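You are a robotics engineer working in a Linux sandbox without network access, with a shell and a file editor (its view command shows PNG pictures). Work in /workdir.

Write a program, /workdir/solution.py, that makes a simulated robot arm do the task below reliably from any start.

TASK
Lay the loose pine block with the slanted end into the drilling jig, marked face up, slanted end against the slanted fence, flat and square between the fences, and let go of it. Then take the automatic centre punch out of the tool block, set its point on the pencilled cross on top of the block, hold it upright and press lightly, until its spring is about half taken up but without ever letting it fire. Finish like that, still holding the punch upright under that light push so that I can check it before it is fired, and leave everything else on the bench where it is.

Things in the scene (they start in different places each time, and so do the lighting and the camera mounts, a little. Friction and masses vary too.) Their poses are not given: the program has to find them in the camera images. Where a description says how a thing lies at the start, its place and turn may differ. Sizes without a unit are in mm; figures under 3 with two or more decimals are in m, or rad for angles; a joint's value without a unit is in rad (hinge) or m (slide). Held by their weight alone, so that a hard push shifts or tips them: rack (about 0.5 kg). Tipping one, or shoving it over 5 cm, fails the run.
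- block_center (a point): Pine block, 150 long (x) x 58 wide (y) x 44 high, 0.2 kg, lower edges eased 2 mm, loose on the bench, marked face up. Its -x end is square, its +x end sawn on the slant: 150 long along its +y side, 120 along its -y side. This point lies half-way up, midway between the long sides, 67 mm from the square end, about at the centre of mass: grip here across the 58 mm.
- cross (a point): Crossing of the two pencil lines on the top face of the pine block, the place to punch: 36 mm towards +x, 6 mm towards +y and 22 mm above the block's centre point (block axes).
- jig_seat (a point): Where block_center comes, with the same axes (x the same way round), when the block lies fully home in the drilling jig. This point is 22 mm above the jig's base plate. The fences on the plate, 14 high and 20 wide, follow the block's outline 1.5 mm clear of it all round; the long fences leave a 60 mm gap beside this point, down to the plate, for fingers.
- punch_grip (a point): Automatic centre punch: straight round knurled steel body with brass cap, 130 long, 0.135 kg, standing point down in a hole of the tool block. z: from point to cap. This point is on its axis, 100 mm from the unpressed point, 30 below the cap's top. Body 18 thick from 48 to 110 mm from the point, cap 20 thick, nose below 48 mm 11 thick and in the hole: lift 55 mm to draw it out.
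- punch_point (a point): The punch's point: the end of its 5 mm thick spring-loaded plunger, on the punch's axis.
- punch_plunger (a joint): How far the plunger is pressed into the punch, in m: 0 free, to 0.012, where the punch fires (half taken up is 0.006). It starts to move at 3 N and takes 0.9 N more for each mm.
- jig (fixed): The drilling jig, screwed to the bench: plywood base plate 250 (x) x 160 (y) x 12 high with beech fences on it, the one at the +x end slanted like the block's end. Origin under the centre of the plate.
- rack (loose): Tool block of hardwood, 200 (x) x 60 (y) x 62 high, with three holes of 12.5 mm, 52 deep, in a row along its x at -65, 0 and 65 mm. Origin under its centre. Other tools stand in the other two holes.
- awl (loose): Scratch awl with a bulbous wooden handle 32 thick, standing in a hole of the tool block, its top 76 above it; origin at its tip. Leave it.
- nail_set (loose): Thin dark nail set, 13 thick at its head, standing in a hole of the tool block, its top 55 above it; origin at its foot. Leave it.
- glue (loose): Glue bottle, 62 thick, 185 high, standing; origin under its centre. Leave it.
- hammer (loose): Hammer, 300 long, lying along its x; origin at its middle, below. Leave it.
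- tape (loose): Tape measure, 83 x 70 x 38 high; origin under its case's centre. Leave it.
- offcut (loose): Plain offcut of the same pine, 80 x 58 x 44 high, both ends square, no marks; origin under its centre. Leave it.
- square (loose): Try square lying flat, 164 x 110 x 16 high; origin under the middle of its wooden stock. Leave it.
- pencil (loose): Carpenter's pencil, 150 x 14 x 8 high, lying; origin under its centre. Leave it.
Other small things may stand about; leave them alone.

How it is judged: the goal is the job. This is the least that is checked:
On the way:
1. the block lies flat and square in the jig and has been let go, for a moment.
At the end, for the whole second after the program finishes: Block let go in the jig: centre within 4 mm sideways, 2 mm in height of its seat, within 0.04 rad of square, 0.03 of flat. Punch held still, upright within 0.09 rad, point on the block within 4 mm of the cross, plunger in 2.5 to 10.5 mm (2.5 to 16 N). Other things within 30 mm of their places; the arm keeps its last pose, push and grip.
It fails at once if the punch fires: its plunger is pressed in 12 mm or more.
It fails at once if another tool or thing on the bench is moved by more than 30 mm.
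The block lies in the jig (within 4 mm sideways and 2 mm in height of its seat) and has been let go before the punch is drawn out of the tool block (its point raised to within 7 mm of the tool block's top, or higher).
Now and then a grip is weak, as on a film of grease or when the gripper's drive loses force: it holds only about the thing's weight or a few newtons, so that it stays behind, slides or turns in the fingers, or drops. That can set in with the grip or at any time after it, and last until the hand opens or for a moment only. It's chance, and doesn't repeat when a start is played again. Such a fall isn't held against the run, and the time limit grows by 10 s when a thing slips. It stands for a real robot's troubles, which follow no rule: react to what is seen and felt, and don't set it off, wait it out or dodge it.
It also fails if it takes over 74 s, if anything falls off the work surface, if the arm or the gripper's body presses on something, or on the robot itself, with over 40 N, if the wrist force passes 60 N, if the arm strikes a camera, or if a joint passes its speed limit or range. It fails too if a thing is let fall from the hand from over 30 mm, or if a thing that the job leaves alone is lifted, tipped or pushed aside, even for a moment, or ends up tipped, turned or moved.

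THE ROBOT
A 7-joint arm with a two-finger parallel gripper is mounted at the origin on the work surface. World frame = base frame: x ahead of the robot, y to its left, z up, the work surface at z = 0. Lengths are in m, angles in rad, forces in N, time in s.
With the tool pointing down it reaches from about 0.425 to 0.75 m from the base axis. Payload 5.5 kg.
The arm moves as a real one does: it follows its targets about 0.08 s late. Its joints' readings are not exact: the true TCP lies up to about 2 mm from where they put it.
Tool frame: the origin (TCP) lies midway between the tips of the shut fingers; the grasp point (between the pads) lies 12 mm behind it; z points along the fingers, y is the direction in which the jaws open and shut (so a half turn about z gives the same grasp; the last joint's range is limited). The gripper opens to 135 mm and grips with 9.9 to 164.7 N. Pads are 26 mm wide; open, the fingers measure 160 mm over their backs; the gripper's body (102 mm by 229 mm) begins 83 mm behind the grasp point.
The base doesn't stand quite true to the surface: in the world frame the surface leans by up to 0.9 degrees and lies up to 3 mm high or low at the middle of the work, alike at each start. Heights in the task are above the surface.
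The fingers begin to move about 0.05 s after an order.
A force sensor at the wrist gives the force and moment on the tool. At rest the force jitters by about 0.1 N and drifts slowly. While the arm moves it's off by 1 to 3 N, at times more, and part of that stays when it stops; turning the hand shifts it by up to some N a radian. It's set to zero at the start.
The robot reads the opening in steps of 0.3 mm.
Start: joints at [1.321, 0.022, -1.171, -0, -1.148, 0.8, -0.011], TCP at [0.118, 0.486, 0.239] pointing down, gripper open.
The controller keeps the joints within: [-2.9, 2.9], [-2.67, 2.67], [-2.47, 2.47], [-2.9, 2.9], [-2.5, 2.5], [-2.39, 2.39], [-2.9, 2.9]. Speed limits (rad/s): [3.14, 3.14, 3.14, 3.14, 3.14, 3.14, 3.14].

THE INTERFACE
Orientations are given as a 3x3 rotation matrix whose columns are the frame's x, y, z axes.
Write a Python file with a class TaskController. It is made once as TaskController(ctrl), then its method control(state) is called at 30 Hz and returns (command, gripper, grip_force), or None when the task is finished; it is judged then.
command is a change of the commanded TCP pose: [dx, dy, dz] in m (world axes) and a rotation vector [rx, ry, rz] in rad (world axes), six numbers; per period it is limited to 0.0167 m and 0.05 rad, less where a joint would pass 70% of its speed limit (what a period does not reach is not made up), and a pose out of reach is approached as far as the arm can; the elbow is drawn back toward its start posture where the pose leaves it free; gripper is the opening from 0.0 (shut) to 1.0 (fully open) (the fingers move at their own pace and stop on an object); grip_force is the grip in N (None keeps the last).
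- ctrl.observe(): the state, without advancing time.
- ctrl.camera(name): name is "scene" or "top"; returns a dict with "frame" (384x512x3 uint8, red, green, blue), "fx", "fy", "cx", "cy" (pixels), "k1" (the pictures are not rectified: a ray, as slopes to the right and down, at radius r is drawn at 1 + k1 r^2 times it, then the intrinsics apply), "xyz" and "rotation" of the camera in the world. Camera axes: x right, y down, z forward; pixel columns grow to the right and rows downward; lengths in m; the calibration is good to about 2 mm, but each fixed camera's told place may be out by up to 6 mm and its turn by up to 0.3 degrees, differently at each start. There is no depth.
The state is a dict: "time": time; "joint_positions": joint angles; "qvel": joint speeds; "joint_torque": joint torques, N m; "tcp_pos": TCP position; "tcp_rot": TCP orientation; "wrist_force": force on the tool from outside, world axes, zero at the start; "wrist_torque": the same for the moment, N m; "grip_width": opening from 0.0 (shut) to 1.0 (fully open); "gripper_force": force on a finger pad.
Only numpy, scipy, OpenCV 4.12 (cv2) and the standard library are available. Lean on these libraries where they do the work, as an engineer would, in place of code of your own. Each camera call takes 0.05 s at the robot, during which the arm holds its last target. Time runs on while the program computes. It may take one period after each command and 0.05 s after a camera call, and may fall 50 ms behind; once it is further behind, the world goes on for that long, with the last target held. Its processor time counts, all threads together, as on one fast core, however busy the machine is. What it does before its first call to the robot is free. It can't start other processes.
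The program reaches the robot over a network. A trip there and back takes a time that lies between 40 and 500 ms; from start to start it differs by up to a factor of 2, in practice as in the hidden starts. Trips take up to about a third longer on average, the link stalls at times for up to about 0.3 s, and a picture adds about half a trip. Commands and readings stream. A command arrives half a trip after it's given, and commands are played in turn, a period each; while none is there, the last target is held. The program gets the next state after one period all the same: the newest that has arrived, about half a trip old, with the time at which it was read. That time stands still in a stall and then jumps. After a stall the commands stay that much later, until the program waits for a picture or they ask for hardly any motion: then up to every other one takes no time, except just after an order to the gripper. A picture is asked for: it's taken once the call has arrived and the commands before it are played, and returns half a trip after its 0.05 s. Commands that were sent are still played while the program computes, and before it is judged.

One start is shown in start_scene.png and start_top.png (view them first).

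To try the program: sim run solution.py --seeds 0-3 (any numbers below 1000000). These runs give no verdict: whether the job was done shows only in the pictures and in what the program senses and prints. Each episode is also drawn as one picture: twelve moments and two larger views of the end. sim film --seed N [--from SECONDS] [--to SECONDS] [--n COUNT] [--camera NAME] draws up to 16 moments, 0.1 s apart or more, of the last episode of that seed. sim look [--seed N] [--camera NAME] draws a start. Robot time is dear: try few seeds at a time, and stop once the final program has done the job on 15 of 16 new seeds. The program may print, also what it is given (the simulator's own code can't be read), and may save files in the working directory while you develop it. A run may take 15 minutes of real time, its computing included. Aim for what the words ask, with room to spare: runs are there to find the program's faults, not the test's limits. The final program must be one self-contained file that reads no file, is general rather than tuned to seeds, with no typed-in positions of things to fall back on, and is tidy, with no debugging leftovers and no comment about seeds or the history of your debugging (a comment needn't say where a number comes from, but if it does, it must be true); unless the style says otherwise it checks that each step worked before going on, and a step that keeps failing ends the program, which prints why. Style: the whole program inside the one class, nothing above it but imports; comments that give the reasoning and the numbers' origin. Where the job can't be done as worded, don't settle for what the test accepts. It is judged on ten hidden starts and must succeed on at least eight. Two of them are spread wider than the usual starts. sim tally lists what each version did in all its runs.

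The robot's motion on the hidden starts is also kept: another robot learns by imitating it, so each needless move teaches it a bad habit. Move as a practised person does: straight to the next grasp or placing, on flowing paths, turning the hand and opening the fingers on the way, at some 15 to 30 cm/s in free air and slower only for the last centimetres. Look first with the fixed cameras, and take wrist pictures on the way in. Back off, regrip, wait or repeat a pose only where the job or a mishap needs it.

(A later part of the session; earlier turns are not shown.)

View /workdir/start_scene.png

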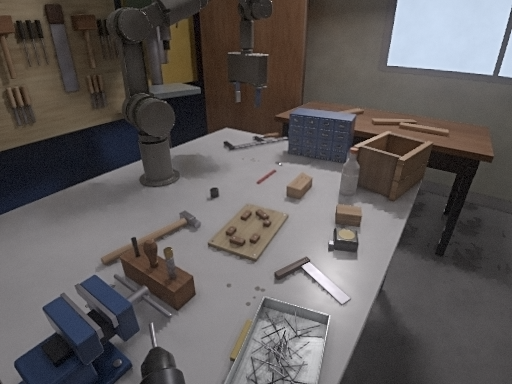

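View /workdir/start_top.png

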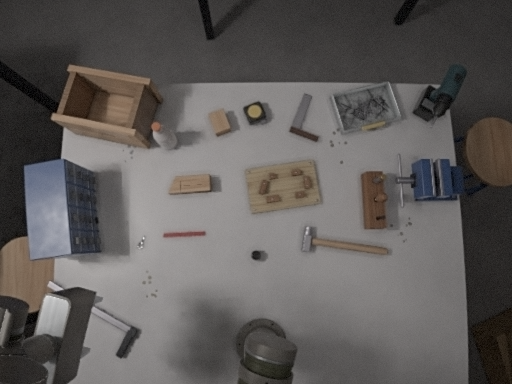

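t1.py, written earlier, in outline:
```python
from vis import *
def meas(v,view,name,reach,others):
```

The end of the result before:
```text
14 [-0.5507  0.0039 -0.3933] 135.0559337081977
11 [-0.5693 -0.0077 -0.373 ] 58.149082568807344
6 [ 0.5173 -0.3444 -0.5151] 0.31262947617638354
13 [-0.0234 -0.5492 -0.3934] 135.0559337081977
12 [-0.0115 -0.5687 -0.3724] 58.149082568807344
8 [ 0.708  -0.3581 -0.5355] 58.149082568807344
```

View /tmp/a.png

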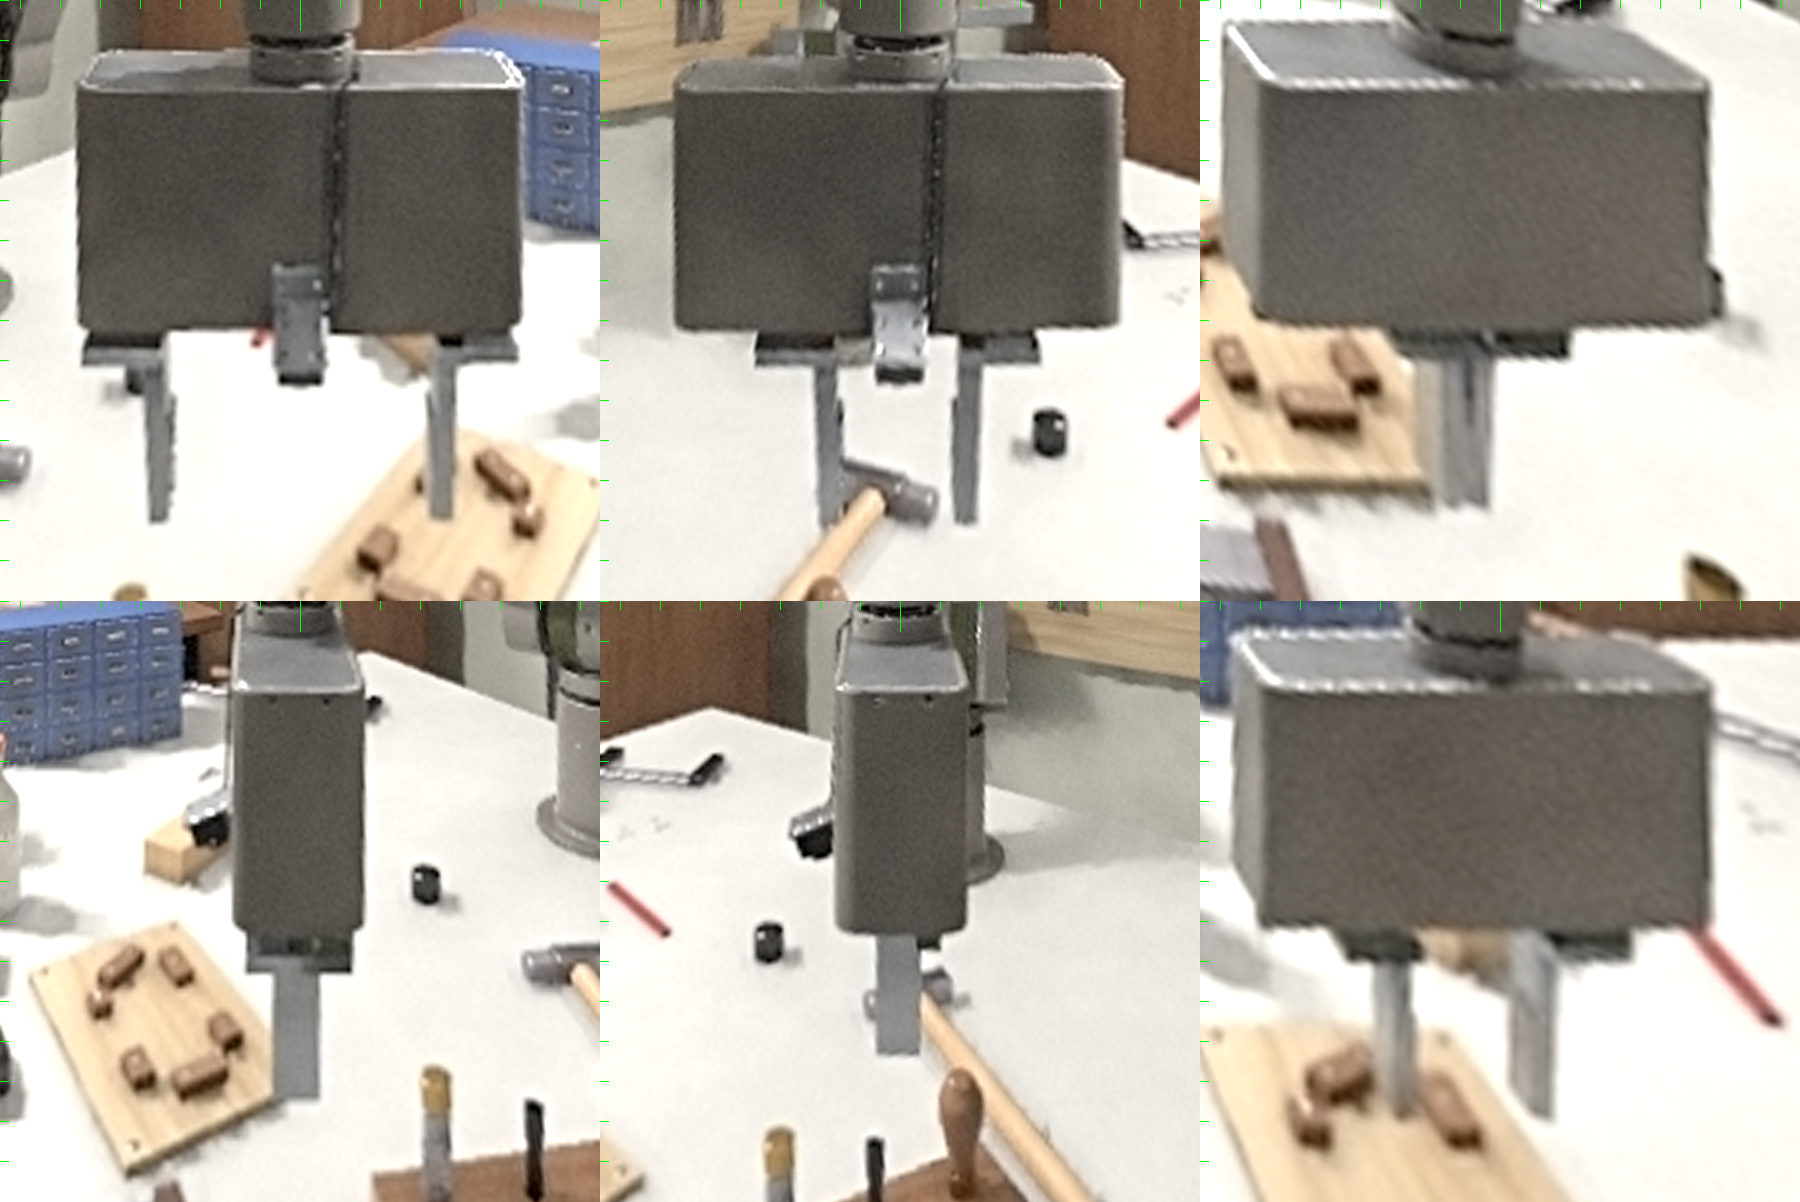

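```bash
cd /workdir; cat > t4.py <<'E'
from t1 import *
log,pics=pickle.load(open('data/p3.pkl','rb'))
def tcp(st):
    T=np.eye(4);T[:3,:3]=st['tcp_rot'];T[:3,3]=st['tcp_pos'];return T
def rounded(a,b,r):
    return np.array([[sx*(a/2-r)+r*np.cos(t),sy*(b/2-r)+r*np.sin(t)] for k,(sx,sy) in enumerate([(1,1),(-1,1),(-1,-1),(1,-1)]) for t in (k+np.linspace(0,1,4))*np.pi/2])
def hand(w,p):
    body=V.prism(rounded(p[0],p[1],p[2]),-p[4],-p[3],True)
    fing=[V.prism(V.rect(p[5],p[7]-p[6],0,s*(w/2+(p[6]+p[7])/2)),-97,p[8],True) for s in(-1,1)]
    rest=[V.prism(V.rect(56,42,0,s*(w/2+21)),-116,-97) for s in(-1,1)]+[V.prism(V.rect(36,30,-51,0),-150,-95),V.prism(V.rect(8,8,-38,18),-240,-125),V.prism(V.disc(60,n=8),-400,-237)]
    return body,fing,rest
def meas(v,view,key,ch,sol,oth,reach):
    r=v.outline(view['cam'],ch,sol,oth)
    u=v.project(view['cam'],v.carry(v.pose(ch),r[:,:3])); t,gy,gc=v.profiles(view,u,r[:,3:5],reach)
    d,a=v.peak(t,abs(gy),reach); ok=a>5
    v.sight[key]=dict(cam=view['cam'],chain=ch,pts=r[ok,:3],nr=r[ok,3:5],at=((u*r[:,3:5]).sum(1)+d)[ok],w=(np.minimum(1,2/r[:,5])/.2**2*(r[:,2]>-.23))[ok],info=np.c_[r[:,6:9],d,a][ok])
def run(p,pics=pics,sd=3):
    v,top,sc=fit(sd); W=[v.view('scene',d['scene']) for d in pics]
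    for i,d in enumerate(pics): v.add(f'h{i}',np.eye(4),[.0007]*3+[.002]*3)
    for reach in (3,1.5,1.2):
        for i,d in enumerate(pics):
            b,f,rest=hand(d['st']['grip_width']*135,p); ch=[tcp(d['st']),f'h{i}']
            oth=[(['bench','rack'],M['rack']+TOOLS)]
            meas(v,W[i],('b',i),ch,[b],oth+[(ch,rest+f)],reach)
            meas(v,W[i],('f',i),ch,f,oth+[(ch,rest+[b])],reach)
        v.solve(scale=reach/4)
    return v,W
if __name__=='__main__':
    p=np.array([67,224,10,116,237,23,1,12.5,0.])
    v,W=run(p)
    # linear fit of the dimensions
    for it in range(4):
        v,W=run(p); rows=[];rhs=[]
        for k,m in v.sight.items():
            if k[0] not in 'bf': continue
            T=v.pose(m['chain']);P=v.carry(T,m['pts']); d=(v.project('scene',P[:,None]+np.vstack([np.zeros(3),T[:3,:3].T*1e-3]))*m['nr'][:,None]).sum(2); G=d[:,1:]-d[:,:1]
            w=pics[k[1]]['st']['grip_width']*135
            for q,g,r,inf in zip(m['pts']*1e3,G,m['r'],m['info']):
                J=np.zeros(9); sg=np.sign(q)
                if k[0]=='b':
                    J[0]=g[0]*sg[0]/2;J[1]=g[1]*sg[1]/2
                    if inf[1]==2:
                        c=(abs(q[:2])-(p[:2]/2-p[2]))/p[2]; J[2]=(g[:2]*sg[:2])@(c-1)
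                    if inf[1]==0: J[3]=-g[2]
                    if inf[1]==1: J[4]=-g[2]
                else:
                    J[5]=g[0]*sg[0]/2; fr=(abs(q[1])-w/2-p[6])/(p[7]-p[6]); J[6]=g[1]*sg[1]*(1-fr);J[7]=g[1]*sg[1]*fr
                    if inf[1]==0: J[8]=g[2]
                ww=1/np.sqrt(1+(r/.3)**2); rows.append(J*ww);rhs.append(r*ww)
        p=p+np.linalg.lstsq(np.array(rows),np.array(rhs),rcond=None)[0]*1.2; print(p)
    e=lambda k:(lambda D:np.r_[D[:3,3],cv2.Rodrigues(D[:3,:3])[0].ravel()]*1e3)(np.linalg.inv(v.prior[k][0])@v.est[k]).round(1)
    for k in v.est: print(k,e(k))
    for k,m in v.sight.items(): print(k,len(m['r']),np.median(abs(m['r'])).round(2),end='; ')
    for c in 'bf':
      for kind in range(3):
        r=np.concatenate([m['r'][m['info'][:,1]==kind] for k,m in v.sight.items() if k[0]==c])
        if len(r): print(c,kind,len(r),np.percentile(r,[16,50,84]))
    ims=[show(v,W[i],[('b',i),('f',i)],65,3) for i in range(15)]
    cv2.imwrite('/tmp/a.png',np.vstack([np.hstack(ims[i*5:i*5+5]) for i in range(3)]))
E
OMP_NUM_THREADS=1 python3 t4.py
```

View /tmp/a.png

```text
[ 66.8511 225.0839  10.7766 116.1307 237.0772  24.1542   1.1248  12.645   -1.0419]
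[ 66.8112 225.7075  11.1544 116.1307 237.0832  24.8333   1.2378  12.6958  -3.5497]
[ 66.826  226.3887  11.6362 116.1669 237.0001  25.0177   1.2573  12.764   -4.8216]
[ 66.9004 227.0694  12.1581 116.2685 236.85    25.0728   1.1665  12.841   -5.4459]
bench [-0.  -0.  -0.2 -0.1  0.2 -0. ]
top [-4.7  3.  -2.4 -2.9 -5.4  0.9]
scene [-0.4 -5.9 -4.4  0.6  0.7  0.7]
jig [ 11.1   2.2  -0.   -0.    0.  -37.4]
rack [ -2.1  11.7   0.   -0.   -0.  -14.6]
block [  6.7  -9.4   0.   -0.    0.  -33.5]
h0 [-0.6 -0.6  0.5 -1.1  0.8 -0.3]
h1 [ 0.2  0.3 -0.1 -0.1  0.1 -0.3]
h2 [ 0.4 -0.2  0.1 -0.1  0.2  0.6]
h3 [ 0.4 -0.2 -0.  -0.   0.4  0.7]
h4 [-0.2 -0.2 -0.   0.2 -0.7 -0.3]
h5 [-0.2 -0.2 -0.   0.3 -0.2  0.1]
h6 [ 0.3 -0.2  0.2  0.3 -0.5 -0.4]
h7 [ 0.2  0.1 -0.1 -0.4 -0.3 -0.3]
h8 [ 0.2  0.1  0.  -0.7  0.2 -0.2]
h9 [-0.3  0.2 -0.  -0.8  0.6 -0.4]
h10 [ 0.2 -0.5  0.3 -1.6 -0.6 -0.3]
h11 [-0.4 -0.2  0.  -1.8  0.6 -0.2]
h12 [-0.6  0.3 -0.3 -1.1  1.4 -0.6]
h13 [-0.3  0.3 -0.2 -0.6 -0.5 -0.1]
h14 [-0.2 -0.4  0.1 -1.7  0.4  0.1]
('top', 'jig') 52 0.21; ('top', 'rack') 25 0.15; ('top', 'block') 23 0.11; ('scene', 'jig') 45 0.18; ('scene', 'rack') 36 0.46; ('scene', 'block') 16 0.15; ('b', 0) 20 0.18; ('f', 0) 13 0.15; ('b', 1) 21 0.22; ('f', 1) 15 0.26; ('b', 2) 15 0.43; ('f', 2) 10 0.37; ('b', 3) 17 0.32; ('f', 3) 9 0.37; ('b', 4) 42 0.16; ('f', 4) 14 0.24; ('b', 5) 39 0.08; ('f', 5) 9 0.09; ('b', 6) 50 0.11; ('f', 6) 12 0.12; ('b', 7) 46 0.17; ('f', 7) 11 0.17; ('b', 8) 40 0.12; ('f', 8) 19 0.16; ('b', 9) 24 0.18; ('f', 9) 16 0.28; ('b', 10) 39 0.54; ('f', 10) 16 0.15; ('b', 11) 62 0.29; ('f', 11) 27 0.29; ('b', 12) 38 0.18; ('f', 12) 14 0.22; ('b', 13) 37 0.17; ('f', 13) 15 0.1; ('b', 14) 59 0.39; ('f', 14) 28 0.23; b 0 162 [-0.3265 -0.0286  0.2949]
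b 1 119 [-0.6242 -0.0003  0.5597]
b 2 268 [-0.2205  0.0671  0.3097]
f 0 14 [-0.2626 -0.1269  0.1   ]
f 2 214 [-0.3364  0.0352  0.3114]
```

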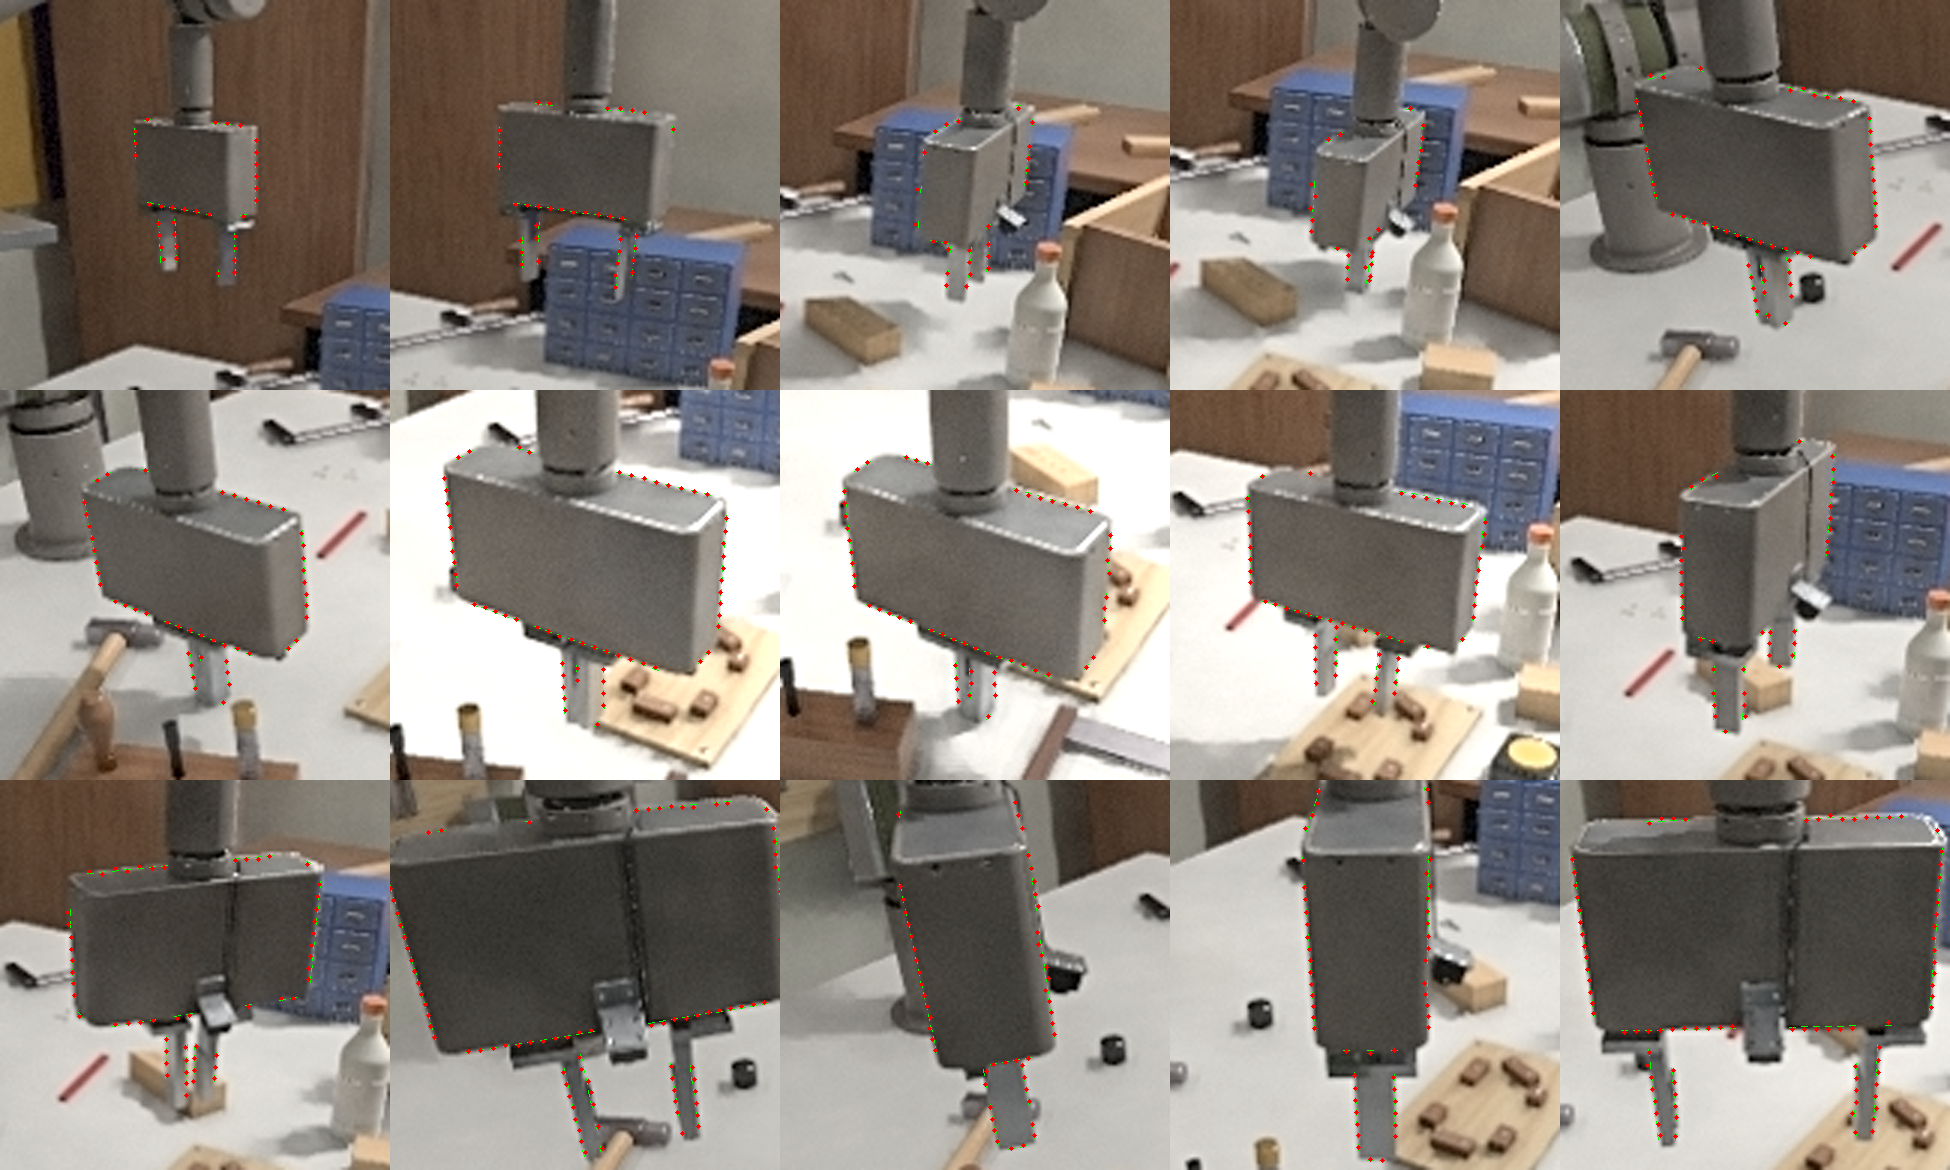

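```bash
cd /workdir; cat > t5.py <<'E'
from t1 import *
log,pics=pickle.load(open('data/p3.pkl','rb'))
t=np.array([l[0]['time'] for l in log]);P=np.array([l[0]['tcp_pos'] for l in log]);Cm=np.array([l[1] for l in log]);F=np.array([l[0]['wrist_force'] for l in log])
w=np.array([l[0]['grip_width'] for l in log]);wc=np.array([l[3] for l in log])
print('dt',np.unique(np.diff(t).round(3),return_counts=True))
for i in list(range(0,62,3)): print(i,t[i].round(3),Cm[i],(P[i]-Cm[i])*1e3,F[i])
i=np.flatnonzero(np.diff(wc))[0]; print((w[i:i+30]*135).round(1))
i=np.flatnonzero(F[:,2]>3)[0]
for k in range(i-12,i+10): print(t[k].round(3),(Cm[k]*1e3).round(2),((P[k])*1e3).round(2),F[k].round(2))
try:
    import matplotlib; print('mpl')
except Exception as e: print(e)
v,top,sc=fit(3)
a=cv2.resize(sc['rgb'][90:384,0:450,::-1].astype(np.uint8),None,fx=2,fy=2,interpolation=cv2.INTER_CUBIC)
def ray(cam,u):
    f,c,k=v.lens[cam]; n=(np.array(u)-c)/f; m=n.copy()
    for _ in range(9): m=n/(1+k*m@m)
    T=v.est[cam]; return T[:3,3],T[:3,:3]@np.r_[m,1]
cv2.imwrite('/tmp/a.png',np.vstack([cv2.resize(np.clip(x['rgb'][40:384,:,::-1]*1.2,0,255).astype(np.uint8),None,fx=2.5,fy=2.5,interpolation=cv2.INTER_CUBIC) for x in (top,sc)]))
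E
python3 t5.py
```

View /tmp/a.png

```text
dt (array([0.   , 0.008, 0.017, 0.025, 0.033, 0.042, 0.05 , 0.067, 0.075, 0.083, 0.092, 0.108, 0.2  , 0.25 , 0.267, 0.292, 0.3  , 0.308, 0.317, 0.325, 0.333, 0.342]), array([ 17,   1,   3, 182, 767, 179,   1,   1,   1,   1,   1,   1,   1,   1,   1,   1,   2,   4,   1,   3,   1,   1]))
0 0.0 [0.1182 0.4855 0.238 ] [-0.0279 -0.0025  0.0033] [0. 0. 0.]
3 0.333 [0.1198 0.4856 0.2378] [-1.6064 -0.1511  0.19  ] [-0.0493  0.0298  0.0576]
6 0.433 [0.126  0.4861 0.237 ] [-7.8435 -0.6428  0.9396] [-0.1869 -0.018   0.007 ]
9 0.525 [0.1388 0.4868 0.2355] [-19.0028  -1.8028   2.4333] [-1.202  -0.3489  0.186 ]
12 0.633 [0.159  0.4873 0.2332] [-30.599   -2.8696   3.7081] [-1.4577 -0.5216  1.1571]
15 0.733 [0.1864 0.4867 0.23  ] [-43.4876  -0.605    5.1116] [-2.0872  0.7904 -0.1108]
18 0.833 [0.2199 0.4838 0.2262] [-54.6167   3.7596   6.3995] [-1.4194  2.978  -2.1952]
21 0.933 [0.2576 0.4779 0.2219] [-62.9215   9.2788   7.3649] [-1.5954  0.0534  0.2331]
24 1.033 [0.2971 0.4686 0.2175] [-67.7405  14.8446   7.8405] [-1.6877  2.1519 -2.1637]
27 1.133 [0.3358 0.4564 0.2132] [-67.9328  20.3403   7.8885] [-0.64    1.7012 -1.6067]
30 1.233 [0.371  0.4424 0.2092] [-63.5217  24.2232   7.4299] [-0.9087  1.5854  0.7617]
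33 1.333 [0.4006 0.4283 0.2058] [-55.1892  25.3959   6.5548] [ 0.7435 -0.5062  0.8876]
36 1.433 [0.4234 0.4161 0.2031] [-43.9824  23.3987   5.3101] [2.2291 0.6495 1.1977]
39 1.533 [0.4386 0.4071 0.2013] [-31.3198  18.5758   3.8774] [ 0.5517 -2.2227 -0.7686]
42 1.625 [0.4469 0.402  0.2004] [-20.248   13.0068   2.6127] [ 0.0938 -0.9921  0.4356]
45 1.725 [0.4498 0.4001 0.2   ] [-9.092   6.4312  1.2897] [ 2.4718 -1.182   0.9405]
48 1.825 [0.45 0.4  0.2 ] [-2.2234  1.8617  0.621 ] [ 0.6836 -0.9516 -0.0961]
51 1.933 [0.45 0.4  0.2 ] [0.0921 0.3233 0.5317] [ 0.246  -0.5477 -0.395 ]
54 2.033 [0.45 0.4  0.2 ] [0.1898 0.2788 0.6026] [-0.2024 -0.1836 -0.4658]
57 2.133 [0.45 0.4  0.2 ] [0.1782 0.2868 0.5892] [-0.2657 -0.1767 -0.5159]
60 2.233 [0.45 0.4  0.2 ] [0.2051 0.3042 0.6009] [-0.2194 -0.0909 -0.3421]
[135.1 135.1 135.1 135.1 135.1 134.1 129.4 124.1 117.9 111.6 106.6  98.2  91.6  85.   78.2  71.6  65.   61.6  59.7  58.8  58.5  58.1  58.1  58.1  58.1  58.1  58.1  58.1  58.1  58.1]
8.433 [580.   360.    -0.72] [580.34 359.91   0.46] [ 0.12 -0.86 -0.1 ]
8.475 [580.   360.    -0.84] [580.35 359.91   0.33] [ 0.01 -0.79 -0.13]
8.508 [580.   360.    -0.96] [580.37 359.93   0.26] [-0.12 -0.95  1.78]
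8.542 [580.   360.    -0.96] [580.36 359.92   0.22] [-0.77 -1.09  2.48]
8.575 [580.   360.    -0.96] [580.34 359.95   0.21] [-0.63 -1.08  2.44]
8.608 [580.   360.    -0.96] [580.36 359.92   0.21] [-0.62 -1.05  2.36]
8.633 [580.   360.    -0.96] [580.36 359.95   0.21] [-0.7  -0.79  2.22]
8.675 [580.   360.    -0.96] [580.32 359.94   0.2 ] [-0.67 -0.86  2.42]
8.708 [580.   360.    -0.96] [580.32 359.92   0.18] [-0.6  -1.    2.34]
8.742 [580.   360.    -0.96] [580.35 359.92   0.2 ] [-0.62 -0.86  2.43]
8.775 [580.   360.    -0.96] [580.35 359.93   0.22] [-0.75 -0.82  2.49]
8.8 [580.   360.    -0.96] [580.35 359.92   0.22] [-0.71 -0.85  2.55]
8.833 [580.   360.    -0.96] [580.38 359.94   0.18] [-3.21 -2.35  4.17]
8.875 [580.   360.    -0.92] [580.37 359.92   0.19] [-2.12 -1.87  5.21]
9.192 [580.   360.    -0.64] [580.37 359.94   0.18] [-2.26 -1.85  6.5 ]
9.225 [580.   360.     0.08] [580.4  359.93   0.19] [-2.09 -1.68  6.37]
9.258 [580.   360.     1.36] [580.36 359.93   0.15] [-2.29 -1.65  6.55]
9.292 [580.   360.     3.33] [580.36 359.93   0.17] [-2.32 -1.77  6.48]
9.325 [580.   360.     6.05] [580.36 359.94   0.16] [-2.32 -1.69  6.54]
9.358 [580.   360.     9.53] [580.38 359.92   0.18] [-2.2  -1.79  6.55]
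9.392 [580.   360.    13.78] [580.35 359.94   0.2 ] [ 0.03 -0.35  5.87]
9.425 [580.   360.    18.77] [580.32 359.9    0.2 ] [2.72 1.38 5.58]
No module named 'matplotlib'
```

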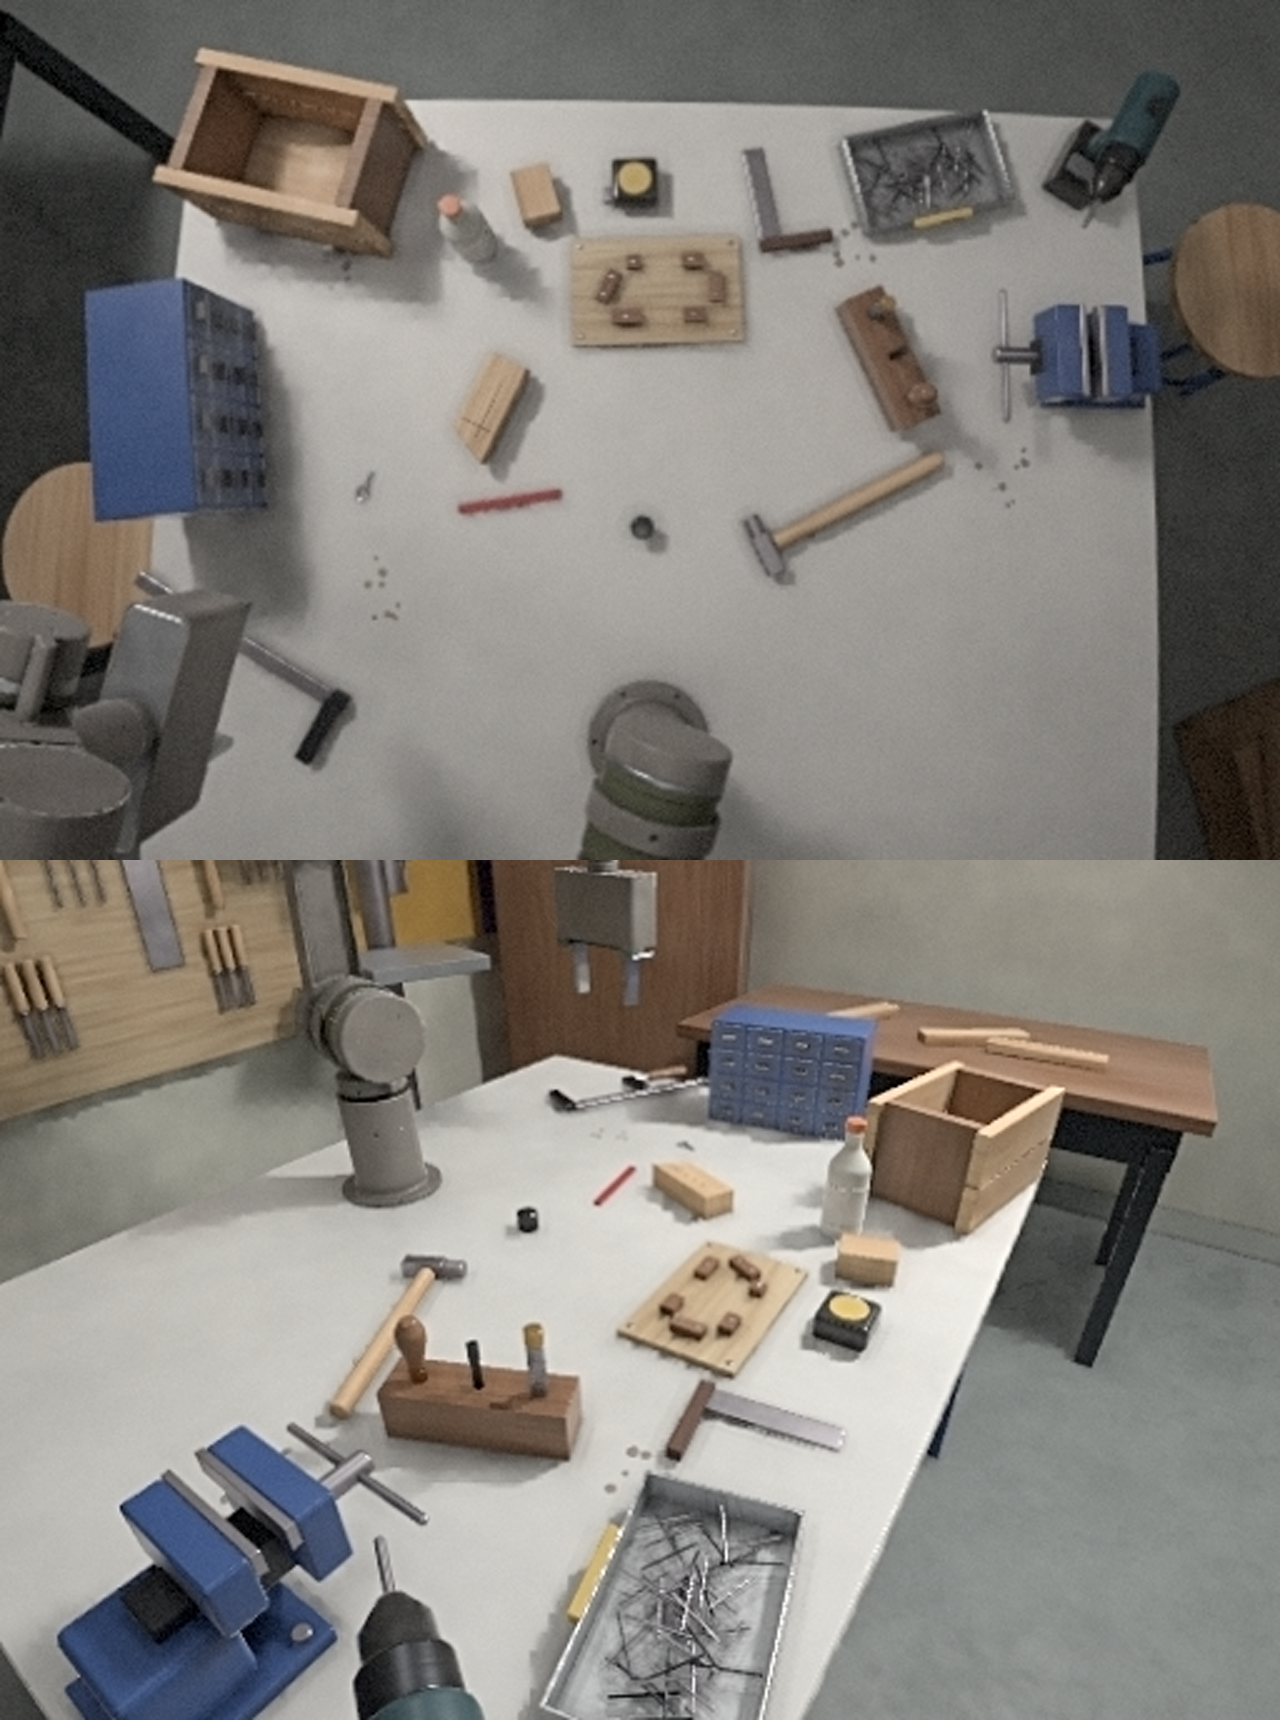

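```bash
cd /workdir; cat > t6.py <<'E'
from t1 import *
v,top,sc=fit(3)
def ray(cam,u):
    f,c,k=v.lens[cam]; n=(np.array(u)/2.5+[0,40]-.3-c)/f; m=n.copy()
    for _ in range(9): m=n/(1+k*m@m)
    T=v.est[cam]; return T[:3,3],T[:3,:3]@np.r_[m,1]
for n,a,b in [('cab',(183,281),(868,162)),('cab2',(198,513),(712,155)),('box',(355,212),(872,243)),('box2',(395,90),(985,270)),('handle',(1003,290),(427,660)),('hub',(995,354),(368,600)),('jaw',(1058,305),(325,630)),('jawlow',(1033,315),(352,690))]:
    (p,d),(q,e)=ray('top',a),ray('scene',b); t=np.linalg.lstsq(np.c_[d,-e],q-p,rcond=None)[0]; print(n,p+t[0]*d,np.linalg.norm(p+t[0]*d-q-t[1]*e).round(4))
rows=[]
for sd in range(30):
    v,top,sc=fit(sd); T=v.pose(['bench','rack']); cells=[]
    for w in (top,sc):
      for x in (-.065,0,.065):
        c=v.carry(T,[x,0,0]); e=v.est[w['cam']][:3,3]-c; l=np.cross(e,[0,0,1]); l/=np.linalg.norm(l)
        Z,A=np.meshgrid(np.arange(.19,.04,-.001),np.arange(-.025,.025,.001),indexing='ij')
        u=v.project(w['cam'],c+Z[...,None]*T[:3,2]+A[...,None]*l).astype(np.float32)
        cells.append(cv2.remap(w['rgb'],u[...,0],u[...,1],cv2.INTER_CUBIC)[...,::-1]*200/w['white'])
    rows.append(np.pad(np.hstack(cells),((0,8),(0,12),(0,0))))
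cv2.imwrite('/tmp/a.png',np.clip(np.vstack([np.hstack(rows[i*6:i*6+6]) for i in range(5)]),0,255).astype(np.uint8))
E
python3 t6.py
```

View /tmp/a.png

```text
cab [0.5921 0.6088 0.2282] 0.0185
cab2 [0.3036 0.5703 0.2115] 0.0074
box [0.703  0.4119 0.171 ] 0.0098
box2 [0.874  0.3694 0.1781] 0.0
handle [ 0.6395 -0.4831  0.0887] 0.0018
hub [ 0.5473 -0.4681  0.0873] 0.0008
jaw [ 0.6055 -0.5318  0.152 ] 0.0038
jawlow [ 0.6069 -0.5309  0.0785] 0.0022
```

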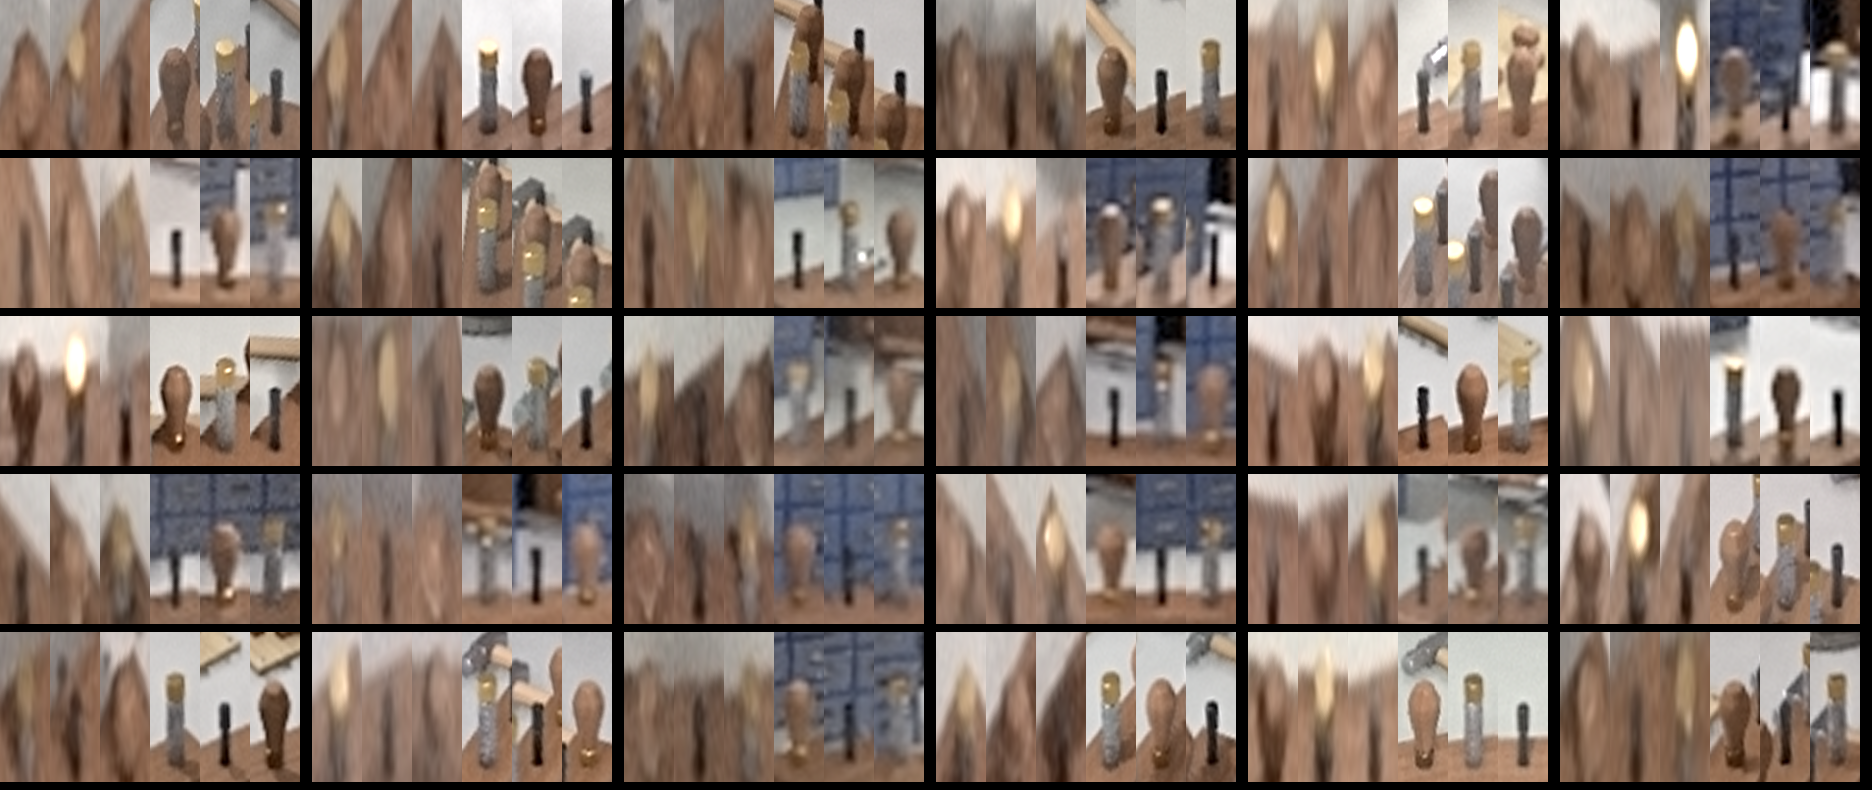

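```bash
cd /workdir; cat > t7.py <<'E'
from t1 import *
from t4 import hand
p=np.array([67,227,12,116,237,25,1,12.8,0.])
ims=[]
for sd in (8,19,11,12):
    v,top,sc=fit(sd); T=v.pose(['bench','block']); print(sd,T[:3,3],np.arctan2(T[1,0],T[0,0]))
    H=T@v.frame([0,0,.016],[np.pi,0,0]); b,f,r=hand(82,p); col=[]
    for w in (top,sc):
        im=cv2.resize(np.clip(w['rgb'][...,::-1]*200/w['white'],0,255).astype(np.uint8),None,fx=3,fy=3,interpolation=cv2.INTER_CUBIC)
        for so in [b]+f+r[:2]:
            for a,c in zip(so['A'],so['B']):
                u=(v.project(w['cam'],v.carry(H,[a,c]))*3+1).astype(int); cv2.line(im,tuple(u[0]),tuple(u[1]),(0,255,0))
        c=(v.project(w['cam'],T[:3,3]+[0,0,.05])*3).astype(int)
        col.append(cv2.copyMakeBorder(im,240,240,240,240,0)[c[1]:c[1]+480,c[0]:c[0]+480])
    ims.append(np.vstack(col))
cv2.imwrite('/tmp/a.png',np.hstack(ims))
for sd in range(30):
    v,top,sc=fit(sd); T=v.pose(['bench','rack']); o=[]
    for w in (top,sc):
        fe=[]
        for x in (-.065,0,.065):
            def col(zs):
                u=v.project(w['cam'],v.carry(T,[[x,0,z] for z in zs])).astype(np.float32)[None]
                return cv2.remap(w['rgb'],u[...,0],u[...,1],cv2.INTER_LINEAR)[0].mean(0)/w['white']
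            c=col([.126,.132,.138]); b=col([.08,.09,.1]); fe.append([c[1]-.5*c[0]-.5*c[2], (b[2]-.6*b[0])])
        o.append(np.array(fe).T*100)
    s=o[0][0]+o[1][0]+.3*o[1][1]+.3*o[0][1]
    print(sd,o[0].round().ravel(),o[1].round().ravel(),s.argmax(),(np.sort(s)[-1]-np.sort(s)[-2]).round(1))
E
python3 t7.py
```

View /tmp/a.png

```text
8 [ 0.5297 -0.4365  0.0082] -0.19712863231969913
19 [ 0.4043 -0.4219  0.0065] -1.4662104709303188
11 [ 0.4326 -0.4093  0.0065] -1.0150933672473013
12 [ 0.5091  0.474  -0.0045] -2.93295368948978
0 [-4.  2. -3.  1. 10. -1.] [-3.  4.  0.  5. 16.  7.] 1 14.0
1 [ 0. -4. -3.  7.  1.  1.] [ 2. -4. -1. 18. -2.  7.] 0 10.8
2 [ 1. -3. -2. 10. -1. -4.] [ 3. -2. -0. 18. -7. -1.] 0 16.1
3 [-2. -1.  2.  5. -3. 10.] [-2.  1.  3. -3.  1. 17.] 2 13.7
4 [-3.  2. -4.  2.  6.  3.] [-0.  3. -3.  8. 20.  2.] 1 12.5
5 [-3. -2.  7.  0. -2.  5.] [-3. -3.  1.  4. 10. 13.] 2 15.2
6 [-3. -3.  1.  1.  6. 11.] [-1. -3. -0. 12.  0. 23.] 2 10.6
7 [ 2. -3. -4.  5.  2.  1.] [ 5. -3.  1. 19.  1.  5.] 0 14.7
8 [-2.  1. -2. -3.  4.  7.] [ 2.  2. -1. 10. 22.  2.] 1 9.3
9 [-3.  3. -2.  1.  4.  5.] [-3. -0. -2.  3. 22. 18.] 1 7.1
10 [ 1. -3. -4.  4.  5.  6.] [ 6. -1. -2. 22. 10.  8.] 0 13.2
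11 [-1. -3.  1. -6.  1. 10.] [-4. -4. -0. 13. -0. 23.] 2 13.9
12 [-4.  1. -2. -7. -1. -1.] [-3.  3.  0. -6. 22.  5.] 1 11.2
13 [-3.  2. -2.  9. 10.  6.] [-2.  4.  0. -3. 22.  3.] 1 14.2
14 [ 2. -1. -2.  6.  2.  4.] [ 1.  1. -2. 22.  9.  5.] 0 8.2
15 [-3.  0. -3.  4. 10.  6.] [-1. -2. -4. 18. 24.  6.] 1 5.9
16 [-3. -4.  2. -2. -5.  3.] [-0. -4.  5.  2. -7. 24.] 2 18.4
17 [ 0. -3. -2. 11. 13. 12.] [ 2. -1.  0. 15. -1. 16.] 0 3.7
18 [-1. -2.  1.  1.  3.  9.] [-2. -3.  1.  7.  1. 17.] 2 11.3
19 [ 0. -2. -4. 10.  2.  6.] [-0. -1. -4. 18.  7.  5.] 0 9.5
20 [-4. -2. -0.  1.  1. 14.] [-4. -4. -1.  4. 17. 27.] 2 11.2
21 [-2. -2.  1.  9.  7.  2.] [-3. -2.  0. -2. 10. 17.] 2 6.1
22 [-4. -4.  2.  5.  0.  7.] [ 1. -2.  1.  8.  4. 21.] 2 10.3
23 [-3.  2. -3. -0.  4.  1.] [-3.  2. -1.  3. 24.  8.] 1 13.8
24 [ 1. -3. -4.  7. -1.  0.] [ 3. -0. -2. 17.  2. -5.] 0 13.2
25 [ 1. -3. -3.  8.  5.  6.] [ 4. -1. -3. 27.  1. -3.] 0 17.9
26 [-2. -2.  1.  4. -1.  9.] [-3. -3.  0.  0. 10. 25.] 2 13.6
27 [ 1. -3. -2.  2. -2.  2.] [ 5. -3.  0. 26. -1.  2.] 0 15.2
28 [-3.  3. -1. -5.  1.  1.] [-3.  3.  2.  0. 26. 10.] 1 10.5
29 [-2. -2.  2.  2.  1.  4.] [-2. -1.  2. -6.  0. 16.] 2 12.5
```

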